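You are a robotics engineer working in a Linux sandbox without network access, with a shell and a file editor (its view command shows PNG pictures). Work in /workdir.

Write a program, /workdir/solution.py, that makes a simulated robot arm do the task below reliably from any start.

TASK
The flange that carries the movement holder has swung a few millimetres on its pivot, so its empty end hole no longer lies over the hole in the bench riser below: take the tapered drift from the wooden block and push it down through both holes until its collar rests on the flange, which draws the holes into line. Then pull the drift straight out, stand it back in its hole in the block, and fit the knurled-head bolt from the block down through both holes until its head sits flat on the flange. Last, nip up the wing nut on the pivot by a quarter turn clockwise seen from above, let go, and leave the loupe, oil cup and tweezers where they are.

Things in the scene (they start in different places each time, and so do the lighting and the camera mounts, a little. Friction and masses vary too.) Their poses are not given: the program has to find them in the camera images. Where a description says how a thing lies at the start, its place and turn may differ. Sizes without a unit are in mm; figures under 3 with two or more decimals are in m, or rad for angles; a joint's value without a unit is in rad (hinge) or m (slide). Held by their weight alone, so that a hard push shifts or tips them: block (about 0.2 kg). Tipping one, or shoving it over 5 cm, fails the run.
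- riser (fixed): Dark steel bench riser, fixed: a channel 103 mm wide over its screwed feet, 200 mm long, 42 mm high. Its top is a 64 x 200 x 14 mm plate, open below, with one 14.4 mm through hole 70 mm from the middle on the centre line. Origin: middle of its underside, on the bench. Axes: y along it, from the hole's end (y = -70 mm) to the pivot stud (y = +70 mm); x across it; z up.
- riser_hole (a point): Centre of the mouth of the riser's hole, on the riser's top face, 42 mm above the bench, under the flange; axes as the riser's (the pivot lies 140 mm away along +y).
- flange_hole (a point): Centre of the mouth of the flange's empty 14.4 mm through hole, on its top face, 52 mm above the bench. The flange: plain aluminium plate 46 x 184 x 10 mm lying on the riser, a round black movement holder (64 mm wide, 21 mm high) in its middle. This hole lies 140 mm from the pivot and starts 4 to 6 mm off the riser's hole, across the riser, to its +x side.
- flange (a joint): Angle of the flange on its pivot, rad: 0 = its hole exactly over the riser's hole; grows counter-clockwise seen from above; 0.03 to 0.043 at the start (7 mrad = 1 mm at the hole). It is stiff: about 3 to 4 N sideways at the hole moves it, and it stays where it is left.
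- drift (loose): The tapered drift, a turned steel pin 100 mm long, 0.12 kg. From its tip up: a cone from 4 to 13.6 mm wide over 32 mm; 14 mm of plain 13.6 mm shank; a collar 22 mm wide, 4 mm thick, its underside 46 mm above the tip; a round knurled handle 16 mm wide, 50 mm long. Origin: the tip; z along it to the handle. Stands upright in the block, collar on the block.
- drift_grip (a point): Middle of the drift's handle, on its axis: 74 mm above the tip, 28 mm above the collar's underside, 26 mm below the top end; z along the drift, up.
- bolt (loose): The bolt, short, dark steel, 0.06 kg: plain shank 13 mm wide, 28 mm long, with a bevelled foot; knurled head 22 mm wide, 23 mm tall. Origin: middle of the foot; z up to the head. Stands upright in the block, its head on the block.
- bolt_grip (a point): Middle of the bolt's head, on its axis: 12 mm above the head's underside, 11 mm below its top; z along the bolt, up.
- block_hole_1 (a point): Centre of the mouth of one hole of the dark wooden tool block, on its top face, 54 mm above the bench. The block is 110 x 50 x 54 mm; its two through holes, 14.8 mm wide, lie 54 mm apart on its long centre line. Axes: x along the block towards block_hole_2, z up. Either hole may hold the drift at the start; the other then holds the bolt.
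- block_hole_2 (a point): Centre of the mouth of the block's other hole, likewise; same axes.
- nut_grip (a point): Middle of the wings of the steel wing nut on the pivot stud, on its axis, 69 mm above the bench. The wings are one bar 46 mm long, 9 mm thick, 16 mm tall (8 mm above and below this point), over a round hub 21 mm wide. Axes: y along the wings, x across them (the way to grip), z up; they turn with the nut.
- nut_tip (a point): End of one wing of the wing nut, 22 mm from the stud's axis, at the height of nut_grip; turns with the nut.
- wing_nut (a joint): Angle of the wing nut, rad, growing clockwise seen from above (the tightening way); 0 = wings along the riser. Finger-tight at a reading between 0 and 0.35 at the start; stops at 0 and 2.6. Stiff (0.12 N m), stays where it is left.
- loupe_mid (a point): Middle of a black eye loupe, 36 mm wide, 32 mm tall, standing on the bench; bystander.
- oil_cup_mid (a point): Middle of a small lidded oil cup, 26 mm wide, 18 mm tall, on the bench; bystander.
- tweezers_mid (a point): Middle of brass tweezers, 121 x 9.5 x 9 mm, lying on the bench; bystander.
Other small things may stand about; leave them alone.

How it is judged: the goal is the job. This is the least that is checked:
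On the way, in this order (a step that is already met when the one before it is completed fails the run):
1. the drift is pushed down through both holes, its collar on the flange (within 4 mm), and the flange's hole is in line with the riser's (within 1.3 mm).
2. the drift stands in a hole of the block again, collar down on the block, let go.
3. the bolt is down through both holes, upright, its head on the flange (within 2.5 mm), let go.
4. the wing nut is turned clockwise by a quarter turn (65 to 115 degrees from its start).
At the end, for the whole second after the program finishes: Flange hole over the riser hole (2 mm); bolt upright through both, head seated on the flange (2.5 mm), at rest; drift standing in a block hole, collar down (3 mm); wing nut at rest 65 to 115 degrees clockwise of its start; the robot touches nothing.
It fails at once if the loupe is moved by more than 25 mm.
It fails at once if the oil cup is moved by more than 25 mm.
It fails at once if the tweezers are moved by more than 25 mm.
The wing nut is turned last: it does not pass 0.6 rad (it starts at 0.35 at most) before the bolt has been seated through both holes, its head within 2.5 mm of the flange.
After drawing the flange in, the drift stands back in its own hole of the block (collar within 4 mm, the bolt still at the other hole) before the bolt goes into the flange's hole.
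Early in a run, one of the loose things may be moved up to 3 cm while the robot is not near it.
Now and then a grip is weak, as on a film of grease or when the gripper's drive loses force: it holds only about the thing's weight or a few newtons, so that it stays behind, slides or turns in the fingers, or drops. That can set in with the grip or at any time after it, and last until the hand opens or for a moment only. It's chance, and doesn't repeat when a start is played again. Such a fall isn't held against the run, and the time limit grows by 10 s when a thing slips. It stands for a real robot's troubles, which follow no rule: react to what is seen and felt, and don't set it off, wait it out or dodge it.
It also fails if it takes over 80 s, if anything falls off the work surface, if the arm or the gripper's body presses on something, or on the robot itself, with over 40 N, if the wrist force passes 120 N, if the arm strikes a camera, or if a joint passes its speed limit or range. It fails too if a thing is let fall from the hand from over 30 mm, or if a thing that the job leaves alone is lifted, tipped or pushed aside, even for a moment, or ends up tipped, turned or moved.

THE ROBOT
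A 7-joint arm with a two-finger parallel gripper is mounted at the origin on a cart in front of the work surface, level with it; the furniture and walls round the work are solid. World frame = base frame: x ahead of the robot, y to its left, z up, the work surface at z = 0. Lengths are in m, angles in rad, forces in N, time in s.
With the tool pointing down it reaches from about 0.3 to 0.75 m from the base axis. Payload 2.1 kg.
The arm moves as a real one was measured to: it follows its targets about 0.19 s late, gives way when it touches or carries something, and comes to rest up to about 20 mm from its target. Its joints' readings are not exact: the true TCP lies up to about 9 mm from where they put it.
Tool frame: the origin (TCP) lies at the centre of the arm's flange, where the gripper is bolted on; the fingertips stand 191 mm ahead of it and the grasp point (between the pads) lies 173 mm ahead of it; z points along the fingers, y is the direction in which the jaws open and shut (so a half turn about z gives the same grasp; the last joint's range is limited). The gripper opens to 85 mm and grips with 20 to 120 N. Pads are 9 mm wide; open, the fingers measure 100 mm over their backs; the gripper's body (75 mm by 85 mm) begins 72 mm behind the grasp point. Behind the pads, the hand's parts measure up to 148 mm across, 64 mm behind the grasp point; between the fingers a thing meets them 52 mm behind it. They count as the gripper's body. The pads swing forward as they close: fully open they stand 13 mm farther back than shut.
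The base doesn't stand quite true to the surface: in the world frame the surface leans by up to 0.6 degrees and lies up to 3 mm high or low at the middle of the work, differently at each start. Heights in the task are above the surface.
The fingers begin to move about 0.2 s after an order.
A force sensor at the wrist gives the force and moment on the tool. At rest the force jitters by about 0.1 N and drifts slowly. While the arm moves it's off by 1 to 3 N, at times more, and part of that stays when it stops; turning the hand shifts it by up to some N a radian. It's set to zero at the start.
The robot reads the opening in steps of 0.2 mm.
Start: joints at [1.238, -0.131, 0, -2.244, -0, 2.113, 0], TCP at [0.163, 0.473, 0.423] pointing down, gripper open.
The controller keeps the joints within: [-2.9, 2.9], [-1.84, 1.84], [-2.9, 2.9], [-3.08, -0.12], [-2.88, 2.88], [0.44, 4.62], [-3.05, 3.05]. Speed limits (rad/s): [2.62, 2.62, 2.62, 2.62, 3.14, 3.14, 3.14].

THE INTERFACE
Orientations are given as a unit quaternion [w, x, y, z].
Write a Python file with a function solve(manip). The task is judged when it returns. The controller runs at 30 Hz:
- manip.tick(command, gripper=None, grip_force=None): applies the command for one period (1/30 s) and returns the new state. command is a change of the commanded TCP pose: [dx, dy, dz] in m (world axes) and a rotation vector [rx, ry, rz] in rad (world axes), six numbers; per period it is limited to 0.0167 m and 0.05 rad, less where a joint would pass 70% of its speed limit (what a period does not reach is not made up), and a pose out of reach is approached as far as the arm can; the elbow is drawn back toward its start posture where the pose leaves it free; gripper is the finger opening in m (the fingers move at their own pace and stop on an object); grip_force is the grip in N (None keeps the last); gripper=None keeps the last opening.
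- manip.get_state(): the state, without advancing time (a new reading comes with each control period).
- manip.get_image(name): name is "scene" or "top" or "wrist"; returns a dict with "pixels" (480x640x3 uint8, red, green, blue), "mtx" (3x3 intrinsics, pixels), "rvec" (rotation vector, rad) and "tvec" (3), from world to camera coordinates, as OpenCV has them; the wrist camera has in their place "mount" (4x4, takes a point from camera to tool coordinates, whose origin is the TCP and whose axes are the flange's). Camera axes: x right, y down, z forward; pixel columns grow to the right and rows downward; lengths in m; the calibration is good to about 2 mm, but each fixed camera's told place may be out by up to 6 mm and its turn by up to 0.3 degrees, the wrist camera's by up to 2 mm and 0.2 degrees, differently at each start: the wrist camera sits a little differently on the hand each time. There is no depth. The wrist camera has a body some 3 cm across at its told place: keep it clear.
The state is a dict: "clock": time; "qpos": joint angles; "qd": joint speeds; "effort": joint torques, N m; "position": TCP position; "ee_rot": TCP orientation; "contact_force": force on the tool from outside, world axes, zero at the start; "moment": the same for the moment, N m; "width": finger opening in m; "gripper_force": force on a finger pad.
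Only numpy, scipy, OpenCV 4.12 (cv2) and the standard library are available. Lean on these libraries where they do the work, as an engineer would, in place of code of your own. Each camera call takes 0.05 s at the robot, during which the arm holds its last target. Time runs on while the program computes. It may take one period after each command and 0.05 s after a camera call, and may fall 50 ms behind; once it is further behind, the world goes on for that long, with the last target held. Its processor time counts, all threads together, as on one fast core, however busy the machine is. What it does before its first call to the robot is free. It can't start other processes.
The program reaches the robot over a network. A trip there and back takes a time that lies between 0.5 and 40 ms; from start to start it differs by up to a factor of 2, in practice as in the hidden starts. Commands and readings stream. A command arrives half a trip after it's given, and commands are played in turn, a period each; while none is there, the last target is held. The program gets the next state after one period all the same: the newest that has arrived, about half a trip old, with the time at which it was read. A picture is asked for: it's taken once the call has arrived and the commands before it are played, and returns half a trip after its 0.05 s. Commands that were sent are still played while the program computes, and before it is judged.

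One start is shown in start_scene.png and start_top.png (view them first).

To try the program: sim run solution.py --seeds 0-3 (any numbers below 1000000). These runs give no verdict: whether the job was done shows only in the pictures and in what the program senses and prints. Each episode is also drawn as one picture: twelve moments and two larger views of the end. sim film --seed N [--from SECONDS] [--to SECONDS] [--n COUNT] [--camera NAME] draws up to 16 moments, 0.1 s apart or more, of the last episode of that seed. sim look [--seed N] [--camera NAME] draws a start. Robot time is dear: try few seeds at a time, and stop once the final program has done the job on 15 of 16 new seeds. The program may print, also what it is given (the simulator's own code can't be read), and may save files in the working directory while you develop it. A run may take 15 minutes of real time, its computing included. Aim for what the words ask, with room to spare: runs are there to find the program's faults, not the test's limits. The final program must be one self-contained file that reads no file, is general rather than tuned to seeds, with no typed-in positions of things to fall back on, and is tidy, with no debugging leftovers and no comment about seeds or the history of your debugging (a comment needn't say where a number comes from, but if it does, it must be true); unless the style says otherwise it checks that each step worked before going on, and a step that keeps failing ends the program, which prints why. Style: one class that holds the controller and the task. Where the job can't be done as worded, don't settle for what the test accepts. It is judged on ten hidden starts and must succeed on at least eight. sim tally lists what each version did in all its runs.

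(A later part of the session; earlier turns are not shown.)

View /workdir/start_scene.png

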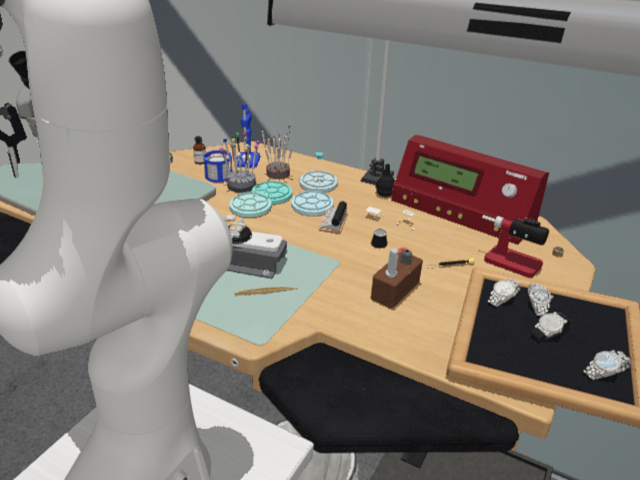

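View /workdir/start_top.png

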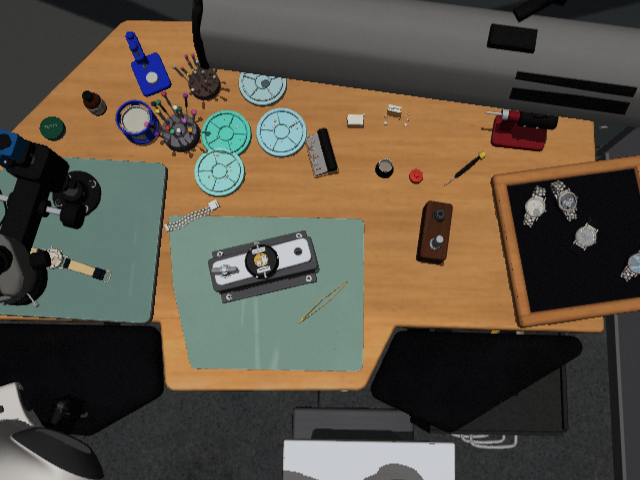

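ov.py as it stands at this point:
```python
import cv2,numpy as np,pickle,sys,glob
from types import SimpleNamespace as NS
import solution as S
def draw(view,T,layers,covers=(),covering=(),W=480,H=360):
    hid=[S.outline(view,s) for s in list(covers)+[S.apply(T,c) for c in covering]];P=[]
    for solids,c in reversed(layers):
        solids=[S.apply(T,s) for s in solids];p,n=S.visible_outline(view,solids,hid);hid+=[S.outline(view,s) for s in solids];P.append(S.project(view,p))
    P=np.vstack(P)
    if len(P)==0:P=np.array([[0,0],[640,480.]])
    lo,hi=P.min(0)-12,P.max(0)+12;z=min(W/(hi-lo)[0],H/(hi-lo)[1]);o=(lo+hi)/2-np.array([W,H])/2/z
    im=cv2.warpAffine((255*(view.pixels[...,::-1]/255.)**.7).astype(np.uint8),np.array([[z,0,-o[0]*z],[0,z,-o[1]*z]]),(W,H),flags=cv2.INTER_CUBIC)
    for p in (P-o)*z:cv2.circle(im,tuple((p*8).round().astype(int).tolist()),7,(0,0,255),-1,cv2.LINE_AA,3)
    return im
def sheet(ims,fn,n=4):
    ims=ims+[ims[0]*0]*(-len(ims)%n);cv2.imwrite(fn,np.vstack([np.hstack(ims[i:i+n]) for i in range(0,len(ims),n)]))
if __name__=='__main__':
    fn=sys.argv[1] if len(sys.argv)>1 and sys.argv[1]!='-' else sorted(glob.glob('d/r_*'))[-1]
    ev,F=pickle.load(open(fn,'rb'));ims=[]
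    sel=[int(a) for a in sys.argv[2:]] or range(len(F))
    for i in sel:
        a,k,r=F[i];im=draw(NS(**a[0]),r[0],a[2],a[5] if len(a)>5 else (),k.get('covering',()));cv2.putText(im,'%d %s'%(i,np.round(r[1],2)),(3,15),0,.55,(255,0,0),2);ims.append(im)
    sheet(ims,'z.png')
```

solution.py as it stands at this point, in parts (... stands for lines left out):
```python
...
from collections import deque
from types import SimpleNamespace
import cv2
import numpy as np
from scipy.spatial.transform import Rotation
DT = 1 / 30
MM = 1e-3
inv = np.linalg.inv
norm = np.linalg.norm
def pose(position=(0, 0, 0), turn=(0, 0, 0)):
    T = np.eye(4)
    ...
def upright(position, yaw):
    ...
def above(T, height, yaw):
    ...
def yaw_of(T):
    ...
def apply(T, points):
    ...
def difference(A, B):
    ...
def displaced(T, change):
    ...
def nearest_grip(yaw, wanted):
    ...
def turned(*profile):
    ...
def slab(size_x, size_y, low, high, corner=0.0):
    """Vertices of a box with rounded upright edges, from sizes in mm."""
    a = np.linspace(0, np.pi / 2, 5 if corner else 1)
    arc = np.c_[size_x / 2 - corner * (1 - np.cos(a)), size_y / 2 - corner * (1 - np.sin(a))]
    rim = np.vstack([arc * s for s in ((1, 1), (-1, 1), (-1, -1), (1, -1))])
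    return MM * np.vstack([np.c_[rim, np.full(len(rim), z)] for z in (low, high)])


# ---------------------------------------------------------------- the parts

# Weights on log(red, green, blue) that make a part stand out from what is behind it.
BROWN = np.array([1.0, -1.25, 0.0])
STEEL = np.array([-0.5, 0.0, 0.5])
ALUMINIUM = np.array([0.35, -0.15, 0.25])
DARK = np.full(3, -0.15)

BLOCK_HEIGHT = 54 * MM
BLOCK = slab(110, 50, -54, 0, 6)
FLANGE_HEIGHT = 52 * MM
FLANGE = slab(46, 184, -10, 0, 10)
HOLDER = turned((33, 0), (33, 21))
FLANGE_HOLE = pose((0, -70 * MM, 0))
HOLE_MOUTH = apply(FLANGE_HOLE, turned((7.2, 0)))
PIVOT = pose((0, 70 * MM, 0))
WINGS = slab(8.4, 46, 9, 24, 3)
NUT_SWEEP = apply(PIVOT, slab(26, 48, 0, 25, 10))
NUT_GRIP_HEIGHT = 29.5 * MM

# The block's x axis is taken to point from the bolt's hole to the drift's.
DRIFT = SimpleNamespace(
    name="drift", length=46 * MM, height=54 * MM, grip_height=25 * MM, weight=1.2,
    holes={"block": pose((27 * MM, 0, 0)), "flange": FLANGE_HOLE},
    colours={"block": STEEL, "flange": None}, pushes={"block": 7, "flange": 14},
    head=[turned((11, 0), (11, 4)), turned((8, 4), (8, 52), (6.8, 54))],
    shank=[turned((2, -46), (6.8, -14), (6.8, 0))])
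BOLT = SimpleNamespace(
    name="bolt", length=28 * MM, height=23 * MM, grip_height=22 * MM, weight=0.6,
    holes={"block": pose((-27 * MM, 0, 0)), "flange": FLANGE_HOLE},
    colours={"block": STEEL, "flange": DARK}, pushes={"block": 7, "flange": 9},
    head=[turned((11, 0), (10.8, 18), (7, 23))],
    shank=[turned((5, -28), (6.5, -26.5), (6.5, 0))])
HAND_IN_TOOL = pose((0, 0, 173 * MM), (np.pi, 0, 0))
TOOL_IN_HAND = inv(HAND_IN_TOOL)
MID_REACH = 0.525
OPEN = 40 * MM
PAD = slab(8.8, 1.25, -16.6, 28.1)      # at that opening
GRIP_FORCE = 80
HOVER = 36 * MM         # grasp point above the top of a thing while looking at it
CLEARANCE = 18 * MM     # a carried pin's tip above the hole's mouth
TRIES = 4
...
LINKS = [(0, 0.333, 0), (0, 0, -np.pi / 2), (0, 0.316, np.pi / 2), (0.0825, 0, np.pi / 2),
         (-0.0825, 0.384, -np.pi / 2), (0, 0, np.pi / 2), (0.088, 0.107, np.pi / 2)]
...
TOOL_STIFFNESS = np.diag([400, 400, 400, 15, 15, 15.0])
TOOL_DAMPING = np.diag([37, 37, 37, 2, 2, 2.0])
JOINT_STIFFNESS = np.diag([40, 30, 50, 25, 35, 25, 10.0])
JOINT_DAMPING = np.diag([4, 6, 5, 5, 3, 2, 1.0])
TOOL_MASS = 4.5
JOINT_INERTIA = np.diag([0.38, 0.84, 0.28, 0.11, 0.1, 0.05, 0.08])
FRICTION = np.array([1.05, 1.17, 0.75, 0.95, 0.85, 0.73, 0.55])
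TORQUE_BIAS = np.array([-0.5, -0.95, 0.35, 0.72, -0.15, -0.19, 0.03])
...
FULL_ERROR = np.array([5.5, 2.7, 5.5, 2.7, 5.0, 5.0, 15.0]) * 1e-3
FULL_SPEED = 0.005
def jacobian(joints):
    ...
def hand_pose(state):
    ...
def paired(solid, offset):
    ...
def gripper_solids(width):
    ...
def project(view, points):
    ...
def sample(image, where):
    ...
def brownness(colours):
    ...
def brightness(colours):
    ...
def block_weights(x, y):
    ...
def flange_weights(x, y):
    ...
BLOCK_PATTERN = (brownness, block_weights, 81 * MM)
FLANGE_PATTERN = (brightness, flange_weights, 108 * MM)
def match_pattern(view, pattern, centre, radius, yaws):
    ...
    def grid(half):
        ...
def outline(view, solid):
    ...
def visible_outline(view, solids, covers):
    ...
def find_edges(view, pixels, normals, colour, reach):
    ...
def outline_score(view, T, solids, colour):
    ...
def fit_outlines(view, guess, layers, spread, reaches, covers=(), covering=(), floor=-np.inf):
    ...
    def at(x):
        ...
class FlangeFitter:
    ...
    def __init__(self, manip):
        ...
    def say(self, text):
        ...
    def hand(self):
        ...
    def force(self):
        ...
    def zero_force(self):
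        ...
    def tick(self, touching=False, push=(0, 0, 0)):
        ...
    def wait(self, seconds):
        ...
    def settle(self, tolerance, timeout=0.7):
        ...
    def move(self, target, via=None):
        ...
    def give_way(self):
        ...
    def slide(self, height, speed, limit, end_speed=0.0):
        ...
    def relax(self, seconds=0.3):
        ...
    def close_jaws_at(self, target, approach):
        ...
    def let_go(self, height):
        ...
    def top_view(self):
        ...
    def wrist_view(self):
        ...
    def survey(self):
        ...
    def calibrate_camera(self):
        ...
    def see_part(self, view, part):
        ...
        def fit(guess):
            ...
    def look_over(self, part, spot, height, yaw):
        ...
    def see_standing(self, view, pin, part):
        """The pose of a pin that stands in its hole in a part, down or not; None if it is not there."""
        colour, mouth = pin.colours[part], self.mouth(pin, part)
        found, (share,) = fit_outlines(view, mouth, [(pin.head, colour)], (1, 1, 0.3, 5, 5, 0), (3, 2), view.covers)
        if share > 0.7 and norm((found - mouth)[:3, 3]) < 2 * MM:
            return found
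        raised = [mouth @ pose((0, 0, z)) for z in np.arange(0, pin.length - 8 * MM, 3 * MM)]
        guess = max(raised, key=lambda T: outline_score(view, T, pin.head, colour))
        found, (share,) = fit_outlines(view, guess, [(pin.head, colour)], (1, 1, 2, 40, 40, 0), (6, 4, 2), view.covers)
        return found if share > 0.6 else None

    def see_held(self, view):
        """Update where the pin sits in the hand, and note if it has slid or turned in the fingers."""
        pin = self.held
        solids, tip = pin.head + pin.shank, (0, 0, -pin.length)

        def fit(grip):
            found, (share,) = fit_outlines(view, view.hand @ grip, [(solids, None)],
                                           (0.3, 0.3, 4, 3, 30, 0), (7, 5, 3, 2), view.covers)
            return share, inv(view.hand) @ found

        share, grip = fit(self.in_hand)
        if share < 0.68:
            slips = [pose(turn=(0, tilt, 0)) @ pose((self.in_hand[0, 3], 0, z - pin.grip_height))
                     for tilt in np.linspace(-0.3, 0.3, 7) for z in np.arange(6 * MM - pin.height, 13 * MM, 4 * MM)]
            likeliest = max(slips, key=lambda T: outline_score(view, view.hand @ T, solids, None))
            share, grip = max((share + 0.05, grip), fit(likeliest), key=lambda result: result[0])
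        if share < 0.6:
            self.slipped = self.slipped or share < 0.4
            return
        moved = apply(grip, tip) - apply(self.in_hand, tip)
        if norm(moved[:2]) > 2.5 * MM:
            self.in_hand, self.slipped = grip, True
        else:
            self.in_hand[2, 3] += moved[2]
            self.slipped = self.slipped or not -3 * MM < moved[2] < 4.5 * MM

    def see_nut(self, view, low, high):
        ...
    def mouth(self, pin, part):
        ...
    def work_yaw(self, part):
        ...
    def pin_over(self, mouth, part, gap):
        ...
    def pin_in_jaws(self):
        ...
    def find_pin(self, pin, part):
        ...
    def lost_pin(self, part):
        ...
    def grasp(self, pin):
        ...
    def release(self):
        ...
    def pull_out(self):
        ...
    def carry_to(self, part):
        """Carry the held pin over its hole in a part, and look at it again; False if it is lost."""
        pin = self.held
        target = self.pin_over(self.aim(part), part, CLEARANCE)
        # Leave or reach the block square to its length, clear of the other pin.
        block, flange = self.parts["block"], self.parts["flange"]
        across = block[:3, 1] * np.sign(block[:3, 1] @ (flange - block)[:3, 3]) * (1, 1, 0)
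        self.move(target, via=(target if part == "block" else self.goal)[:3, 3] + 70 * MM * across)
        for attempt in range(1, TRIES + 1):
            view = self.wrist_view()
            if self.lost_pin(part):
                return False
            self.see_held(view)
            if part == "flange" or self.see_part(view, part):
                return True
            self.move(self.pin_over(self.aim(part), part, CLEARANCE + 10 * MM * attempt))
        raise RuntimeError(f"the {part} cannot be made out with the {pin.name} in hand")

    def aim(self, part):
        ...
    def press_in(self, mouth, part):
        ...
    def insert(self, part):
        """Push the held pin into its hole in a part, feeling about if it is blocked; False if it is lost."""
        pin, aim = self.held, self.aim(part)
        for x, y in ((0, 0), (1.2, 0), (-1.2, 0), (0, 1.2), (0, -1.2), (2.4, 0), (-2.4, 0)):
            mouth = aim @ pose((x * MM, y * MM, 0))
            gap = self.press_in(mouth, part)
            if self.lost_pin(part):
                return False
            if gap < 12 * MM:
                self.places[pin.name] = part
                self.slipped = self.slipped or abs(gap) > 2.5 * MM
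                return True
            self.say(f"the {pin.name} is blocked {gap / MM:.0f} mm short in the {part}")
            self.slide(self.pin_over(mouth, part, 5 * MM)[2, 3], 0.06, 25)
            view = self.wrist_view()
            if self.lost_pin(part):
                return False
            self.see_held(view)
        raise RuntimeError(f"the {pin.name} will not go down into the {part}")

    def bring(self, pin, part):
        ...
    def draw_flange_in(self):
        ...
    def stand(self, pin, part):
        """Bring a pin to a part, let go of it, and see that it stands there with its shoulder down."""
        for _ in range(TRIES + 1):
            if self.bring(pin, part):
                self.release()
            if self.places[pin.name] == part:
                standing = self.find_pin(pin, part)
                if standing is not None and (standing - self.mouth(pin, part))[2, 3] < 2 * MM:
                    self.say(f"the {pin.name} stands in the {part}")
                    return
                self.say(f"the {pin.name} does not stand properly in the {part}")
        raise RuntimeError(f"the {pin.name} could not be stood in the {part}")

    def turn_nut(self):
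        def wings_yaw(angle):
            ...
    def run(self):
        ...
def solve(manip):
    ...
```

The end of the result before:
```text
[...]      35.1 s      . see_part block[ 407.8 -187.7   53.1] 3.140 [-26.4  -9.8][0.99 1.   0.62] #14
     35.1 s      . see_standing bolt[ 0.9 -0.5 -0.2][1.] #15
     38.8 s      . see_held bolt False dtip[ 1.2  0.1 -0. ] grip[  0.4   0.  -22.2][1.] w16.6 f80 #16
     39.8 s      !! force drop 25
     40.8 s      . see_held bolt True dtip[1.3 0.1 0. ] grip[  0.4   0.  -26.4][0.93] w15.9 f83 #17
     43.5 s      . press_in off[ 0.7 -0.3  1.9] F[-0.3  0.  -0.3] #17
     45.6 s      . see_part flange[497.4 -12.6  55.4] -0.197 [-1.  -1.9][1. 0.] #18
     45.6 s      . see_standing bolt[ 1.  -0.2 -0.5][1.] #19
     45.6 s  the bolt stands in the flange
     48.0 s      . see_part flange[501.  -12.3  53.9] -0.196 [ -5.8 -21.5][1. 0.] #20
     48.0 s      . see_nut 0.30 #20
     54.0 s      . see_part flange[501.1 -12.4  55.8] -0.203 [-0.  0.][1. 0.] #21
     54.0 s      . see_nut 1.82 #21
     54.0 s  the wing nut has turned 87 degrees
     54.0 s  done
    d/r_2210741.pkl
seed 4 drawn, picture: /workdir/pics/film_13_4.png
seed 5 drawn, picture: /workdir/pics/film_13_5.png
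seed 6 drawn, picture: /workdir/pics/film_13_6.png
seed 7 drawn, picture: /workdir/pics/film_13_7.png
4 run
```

```bash
cd /workdir; cat > gf.py <<'E'
import pickle,numpy as np,sys
np.set_printoptions(precision=1,suppress=True,linewidth=200)
import solution as S
fn,a,b=sys.argv[1],float(sys.argv[2]),float(sys.argv[3])
ev,F=pickle.load(open(fn,'rb'));T=[e[1] for e in ev if e[0]=='tick' and a<e[1]['clock']<b][::int(sys.argv[4]) if len(sys.argv)>4 else 1]
print(np.array([e['gripper_force'] for e in T]));print(np.array([e['width']*1e3 for e in T]));print(np.array([S.hand_pose(e)[2,3]*1e3 for e in T]).round())
E
python3 gf.py d/r_2210592.pkl 28.4 30.3 2; python3 gf.py d/r_2210741.pkl 28.4 33.5 4; python3 gf.py d/r_2210741.pkl 39.6 40.3;python3 gf.py d/r_2205088.pkl 29.4 29.9;  python3 ov.py d/r_2210471.pkl 3 5 6 9 15 16 19 21
```

View /workdir/z.png

```text
[ 0.   0.   0.   0.   0.  80.3 79.7 79.7 80.5 15.8  2.2  1.6  3.2  2.   1.7  1.3  1.8  2.   0.   0.   0.   0.   0.   0.   0.   0.   0.   0. ]
[40.  40.  40.  35.2 25.4 16.6 16.6 16.6 16.6 19.8 21.3 21.3 20.4 20.4 20.4 20.4 20.2 19.8  6.2  0.   0.   0.   0.   0.   0.   0.   0.   0. ]
[ 80.  80.  80.  80.  80.  80.  81.  80.  80.  80.  80.  81.  83.  85.  89.  93.  97. 101. 105. 109. 113. 117. 120. 123. 125. 126. 126. 126.]
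[ 0.   0.  79.6 79.7 28.3 25.2 25.  24.9 24.9 24.9 24.9 24.9 24.9 24.9 24.9 24.9 24.9 24.9 24.9 24.9 24.9 24.9 24.9 24.9 24.9 24.9 24.9 24.9 24.9 25.6 25.  25.  24.5 24.7 25.2 22.1 22.  22. ]
[40.  35.2 16.6 16.6 19.  19.2 19.2 19.2 19.2 19.2 19.2 19.2 19.2 19.2 19.2 19.2 19.2 19.2 19.2 19.2 19.2 19.2 19.2 19.2 19.2 19.2 19.2 19.2 19.2 19.2 19.3 19.3 19.6 19.6 19.6 19.6 19.6 19.6]
[ 77.  77.  77.  77.  77.  78.  82.  90.  97. 105. 113. 119. 122. 122. 122. 117. 107. 107. 109. 108. 107. 102.  97.  93.  88.  83.  81.  79.  77.  76.  76.  76.  75.  75.  75.  75.  75.  75.]
[79.9 79.9 79.7 77.3 25.   9.2  4.9  4.6 84.9 83.3 83.3 83.3 83.3 83.3 83.3 83.3 83.3 83.3 83.3 83.3]
[16.6 16.6 16.6 16.5 19.  19.9 20.2 20.2 15.9 15.9 15.9 15.9 15.9 15.9 15.9 15.9 15.9 15.9 15.9 15.9]
[123. 123. 123. 123. 123. 123. 123. 123. 123. 123. 123. 123. 122. 122. 122. 122. 122. 122. 122. 122.]
[79.8 79.8 79.5 79.2 43.1 16.2  6.2  0.4 84.8 83.  83.  83.  83.  83.  83. ]
[16.6 16.6 16.6 16.6 18.4 19.8 20.5 20.5 16.  16.  16.  16.  16.  16.  16. ]
[103. 105. 107. 109. 111. 113. 115. 116. 118. 119. 119. 120. 120. 120. 120.]
```

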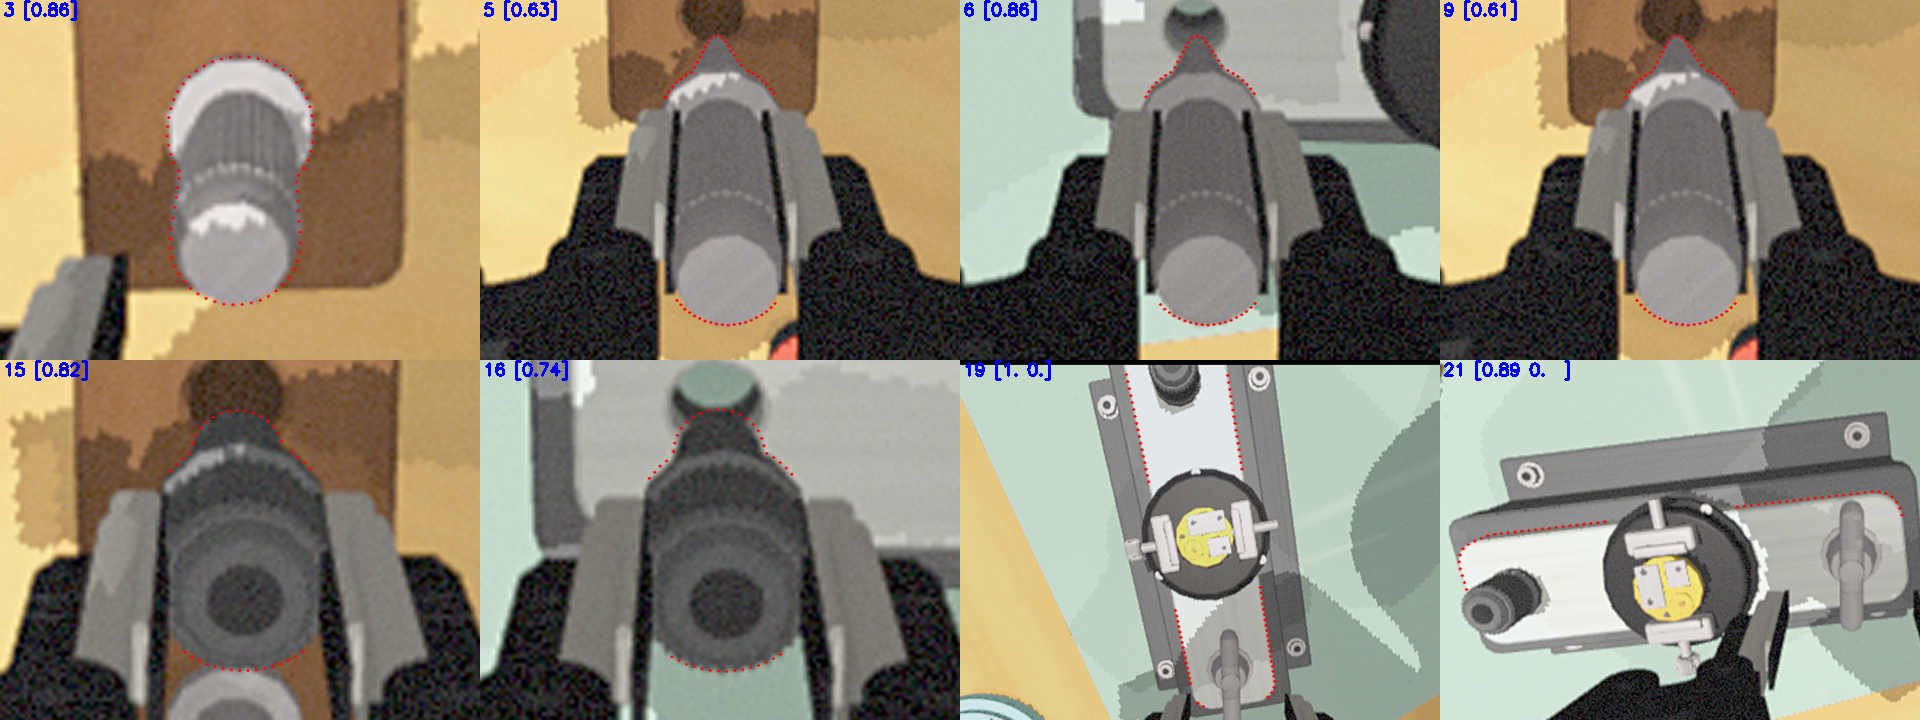

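```bash
cd /workdir; cat > t6.py <<'E'
import cv2,numpy as np,pickle,glob,time
from types import SimpleNamespace as NS
import solution as S
from multiprocessing import Pool
np.set_printoptions(precision=2,suppress=True,linewidth=150)
C={3:[],2:[]}
for fn in sorted(glob.glob('d/r_*'))[1:]:
    ev,F=pickle.load(open(fn,'rb'))
    for i,(a,k,r) in enumerate(F):
        if a[3][4]==30 and i<19:C[len(a[2][0][0])].append((NS(**a[0]),a[1]))
def ev(p):
    if p[0]=='d':so=[S.turned((11,0),(11,4)),S.turned((p[1],4),(p[1],p[2]),(p[3],54)),S.turned((p[4],-46),(6.8,-14),(6.8,0))];L=.046
    else:so=[S.turned((p[5],0),(p[1],p[2]),(p[3],23)),S.turned((p[4],-28),(6.5,-28+6.5-p[4]),(6.5,0))];L=.028
    o=[]
    for v,g in C[len(so)][::2]:
        T,s=S.fit_outlines(v,g,[(so,None)],(.3,.3,4,3,30,0),(7,5,3,2),v.covers);d=S.inv(g)@T;o.append([s[0],*(S.apply(d,(0,0,-L))+(0,0,L))[[0,2]]*1e3])
    o=np.array(o);return p,o.mean(0),o[:,0].min(),o.std(0)[1:]
P=[('d',8,z,r,t) for z,r in((52,6.8),(50,6.3),(46,6.5),(44,6.0),(48,5.8)) for t in (2,1.5)]+[('b',r,z,7,f,b) for r,z in((10.8,18),(10.8,16),(10.3,18)) for f in (5,4) for b in (11,10.5)]
with Pool(4) as p:
    for r in p.map(ev,P):print(*r)
E
OMP_NUM_THREADS=1 python3 t6.py
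```

```text
('d', 8, 52, 6.8, 2) [ 0.85  0.69 -0.36] 0.6122448979591837 [0.29 0.64]
('d', 8, 52, 6.8, 1.5) [ 0.84  0.31 -1.12] 0.6521739130434783 [0.31 0.62]
('d', 8, 50, 6.3, 2) [0.91 0.36 0.48] 0.717391304347826 [0.3  0.65]
('d', 8, 50, 6.3, 1.5) [ 0.89  0.01 -0.36] 0.6595744680851063 [0.29 0.62]
('d', 8, 46, 6.5, 2) [0.9  0.48 0.21] 0.7021276595744681 [0.29 0.67]
('d', 8, 46, 6.5, 1.5) [ 0.88  0.13 -0.61] 0.6808510638297872 [0.3  0.62]
('d', 8, 44, 6.0, 2) [0.92 0.16 0.92] 0.7291666666666666 [0.3  0.69]
('d', 8, 44, 6.0, 1.5) [ 0.9  -0.18  0.04] 0.6956521739130435 [0.29 0.64]
('d', 8, 48, 5.8, 2) [0.93 0.04 1.2 ] 0.7083333333333334 [0.3  0.71]
('d', 8, 48, 5.8, 1.5) [ 0.92 -0.3   0.31] 0.723404255319149 [0.29 0.65]
('b', 10.8, 18, 7, 5, 11) [ 0.91  0.89 -0.79] 0.7380952380952381 [0.44 2.59]
('b', 10.8, 18, 7, 5, 10.5) [ 0.89  0.5  -0.11] 0.7142857142857143 [0.61 2.54]
('b', 10.8, 18, 7, 4, 11) [ 0.93  0.84 -0.87] 0.8571428571428571 [0.27 2.57]
('b', 10.8, 18, 7, 4, 10.5) [ 0.9   0.29 -0.29] 0.7380952380952381 [0.52 2.53]
('b', 10.8, 16, 7, 5, 11) [0.89 0.57 0.59] 0.5609756097560976 [0.96 2.39]
('b', 10.8, 16, 7, 5, 10.5) [0.75 0.32 0.5 ] 0.6410256410256411 [1.16 2.44]
('b', 10.8, 16, 7, 4, 11) [0.88 0.36 0.4 ] 0.55 [0.94 2.41]
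('b', 10.8, 16, 7, 4, 10.5) [0.76 0.15 0.4 ] 0.5641025641025641 [1.07 2.45]
('b', 10.3, 18, 7, 5, 11) [ 0.88  0.98 -0.28] 0.5238095238095238 [0.87 2.27]
('b', 10.3, 18, 7, 5, 10.5) [ 0.8   0.52 -0.12] 0.5609756097560976 [1.14 2.4 ]
('b', 10.3, 18, 7, 4, 11) [ 0.87  0.69 -0.63] 0.5238095238095238 [0.97 2.26]
('b', 10.3, 18, 7, 4, 10.5) [ 0.82  0.35 -0.26] 0.5609756097560976 [1.09 2.4 ]
```

```bash
cd /workdir; python3 - <<'E'
s=open('solution.py').read()
def sub(a,b):
    global s
    assert a in s,a
    s=s.replace(a,b)
sub("(8, 52), (6.8, 54)","(8, 48), (6.2, 54)");sub("(5, -28), (6.5, -26.5)","(4, -28), (6.5, -25.5)")
sub("if norm(moved[:2]) > 2.5 * MM:","if norm(moved[:2]) > 3 * MM:")
sub("self.slipped or not -3 * MM < moved[2] < 4.5 * MM","self.slipped or moved[2] < -3.5 * MM")
sub("self.slipped or abs(gap) > 2.5 * MM","self.slipped or not -4 * MM < gap < 2.2 * MM")
sub("norm((found - mouth)[:3, 3]) < 2 * MM","norm((found - mouth)[:3, 3]) < 2.5 * MM")
sub("(standing - self.mouth(pin, part))[2, 3] < 2 * MM","(standing - self.mouth(pin, part))[2, 3] < 4 * MM")
sub('''            if part == "flange" or self.see_part(view, part):
                return True
            self.move(self.pin_over(self.aim(part), part, CLEARANCE + 10 * MM * attempt))
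''','''            expected = self.aim(part)
            if part == "flange" or (self.see_part(view, part) and norm((self.aim(part) - expected)[:3, 3]) < 8 * MM):
                return True
            self.move(self.pin_over(self.aim(part), part, CLEARANCE + 10 * MM * attempt))
''')
sub('''"""Carry the held pin over its hole in a part, and look at it again; False if it is lost."""''','''"""Carry the held pin over its hole and look at it, and at the block, which can shift; False if it is lost."""''')
open('solution.py','w').write(s)
E
cat > inj.txt <<'E'
# fault injection: slack jaws at chosen moments
_rt=Rec.tick
def _inj(s,c,gripper=None,grip_force=None):
    f=s.f;st=s.__dict__.setdefault('st',{});z=f.hand[2,3];t=f.state['clock']
    def window(key,cond,dur,g):
        if key not in st and cond: st[key]=t;f.say('    ** inject '+key)
        return g if key in st and t-st[key]<dur else None
    zf=f.parts['flange'][2,3];o=[]
    over=norm((f.hand-f.mouth(DRIFT,'flange'))[:2,3])<.01
    o.append(window('drop drift in flange',f.held is DRIFT and over and f.felt_hole is None and z<zf+.025+.026,1.2,.03))
    o.append(window('drift stays in flange',f.held is DRIFT and f.felt_hole is not None,1.3,.024))
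    o.append(window('drop bolt in flange',f.held is BOLT and over and z<zf+.022+.022,1.0,.034))
    o.append(window('nut slips',f.jaws==0 and f.held is None and norm((f.hand-f.parts['flange']@PIVOT)[:2,3])<.01 and yaw_of(f.hand)<yaw_of(f.parts['flange'])+.8,2.0,.03))
    g=[x for x in o if x is not None]
    return _rt(s,c,g[0] if g and gripper==0 else gripper,grip_force)
Rec.tick=_inj
E
cat solution.py wrap.txt inj.txt > dev.py; sim run dev.py --seeds 8
```

```text
seed 8: ran (20.48 s, 0.17 s of it while the program computed)
  peaks (forces smoothed over 0.04 s; joint_speed as a share of its limit): {'wrist_N': 11.9, 'joint_speed': 0.19}
  printed:
      2.9 s      . calibrate_camera [ 1.3  0.  -1.1][0.99] #0
      3.4 s      . see_part flange[466.2 131.7  53.8] 0.292 [-1.1 -1. ][0.95 0.9 ] #1
      5.2 s      . see_part block[ 517.6 -123.7   55.5] 0.000 [ 3.5 10.8][0.99 0.9  0.66] #2
      5.2 s      . see_standing drift[ 0.8  0.  -0.2][1.] #3
      9.5 s      . see_held drift False dtip[0.3 0.2 0. ] grip[ -0.   -0.  -25.3][1.] w13.7 f78 #4
     11.6 s      . see_held drift False dtip[0.1 0.1 0. ] grip[ -0.   -0.  -24.5][0.96] w13.7 f78 #5
     13.2 s      ** inject drop drift in flange
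     13.5 s      !! force drop 53
     15.8 s      . press_in off[ 2.8 -0.2 -2.9] F[ 1.  -0.1 -2.6] #5
     15.8 s  the drift is in, but may not be right down: gripping afresh
     17.6 s      . see_part flange[465.  131.2  53.6] 0.283 [ 0.6 -1.7][0.97 0.  ] #6
     17.6 s      . see_standing drift none [0.44] [0.43] #8
     17.6 s  the drift is not to be seen in the flange
     18.1 s      . see_part flange[464.6 131.3  53.8] 0.282 [-0.7 -0.6][1. 0.] #9
     18.1 s      . see_standing drift none [0.3] [0.5] #11
     18.1 s  the drift is not to be seen in the flange
     18.6 s      . see_part flange[464.7 131.4  53.8] 0.282 [ 0.3 -0.2][1. 0.] #12
     18.6 s      . see_standing drift none [0.3] [0.44] #14
     18.6 s  the drift is not to be seen in the flange
     19.1 s      . see_part flange[464.7 131.3  53.7] 0.282 [ 0.6 -0.5][1. 0.] #15
     19.1 s      . see_standing drift none [0.33] [0.46] #17
     19.1 s  the drift is not to be seen in the flange
     19.1 s  stopped: the drift could not be seated in the flange
    d/r_2212474.pkl
seed 8 drawn, picture: /workdir/pics/film_14_8.png
1 run
```

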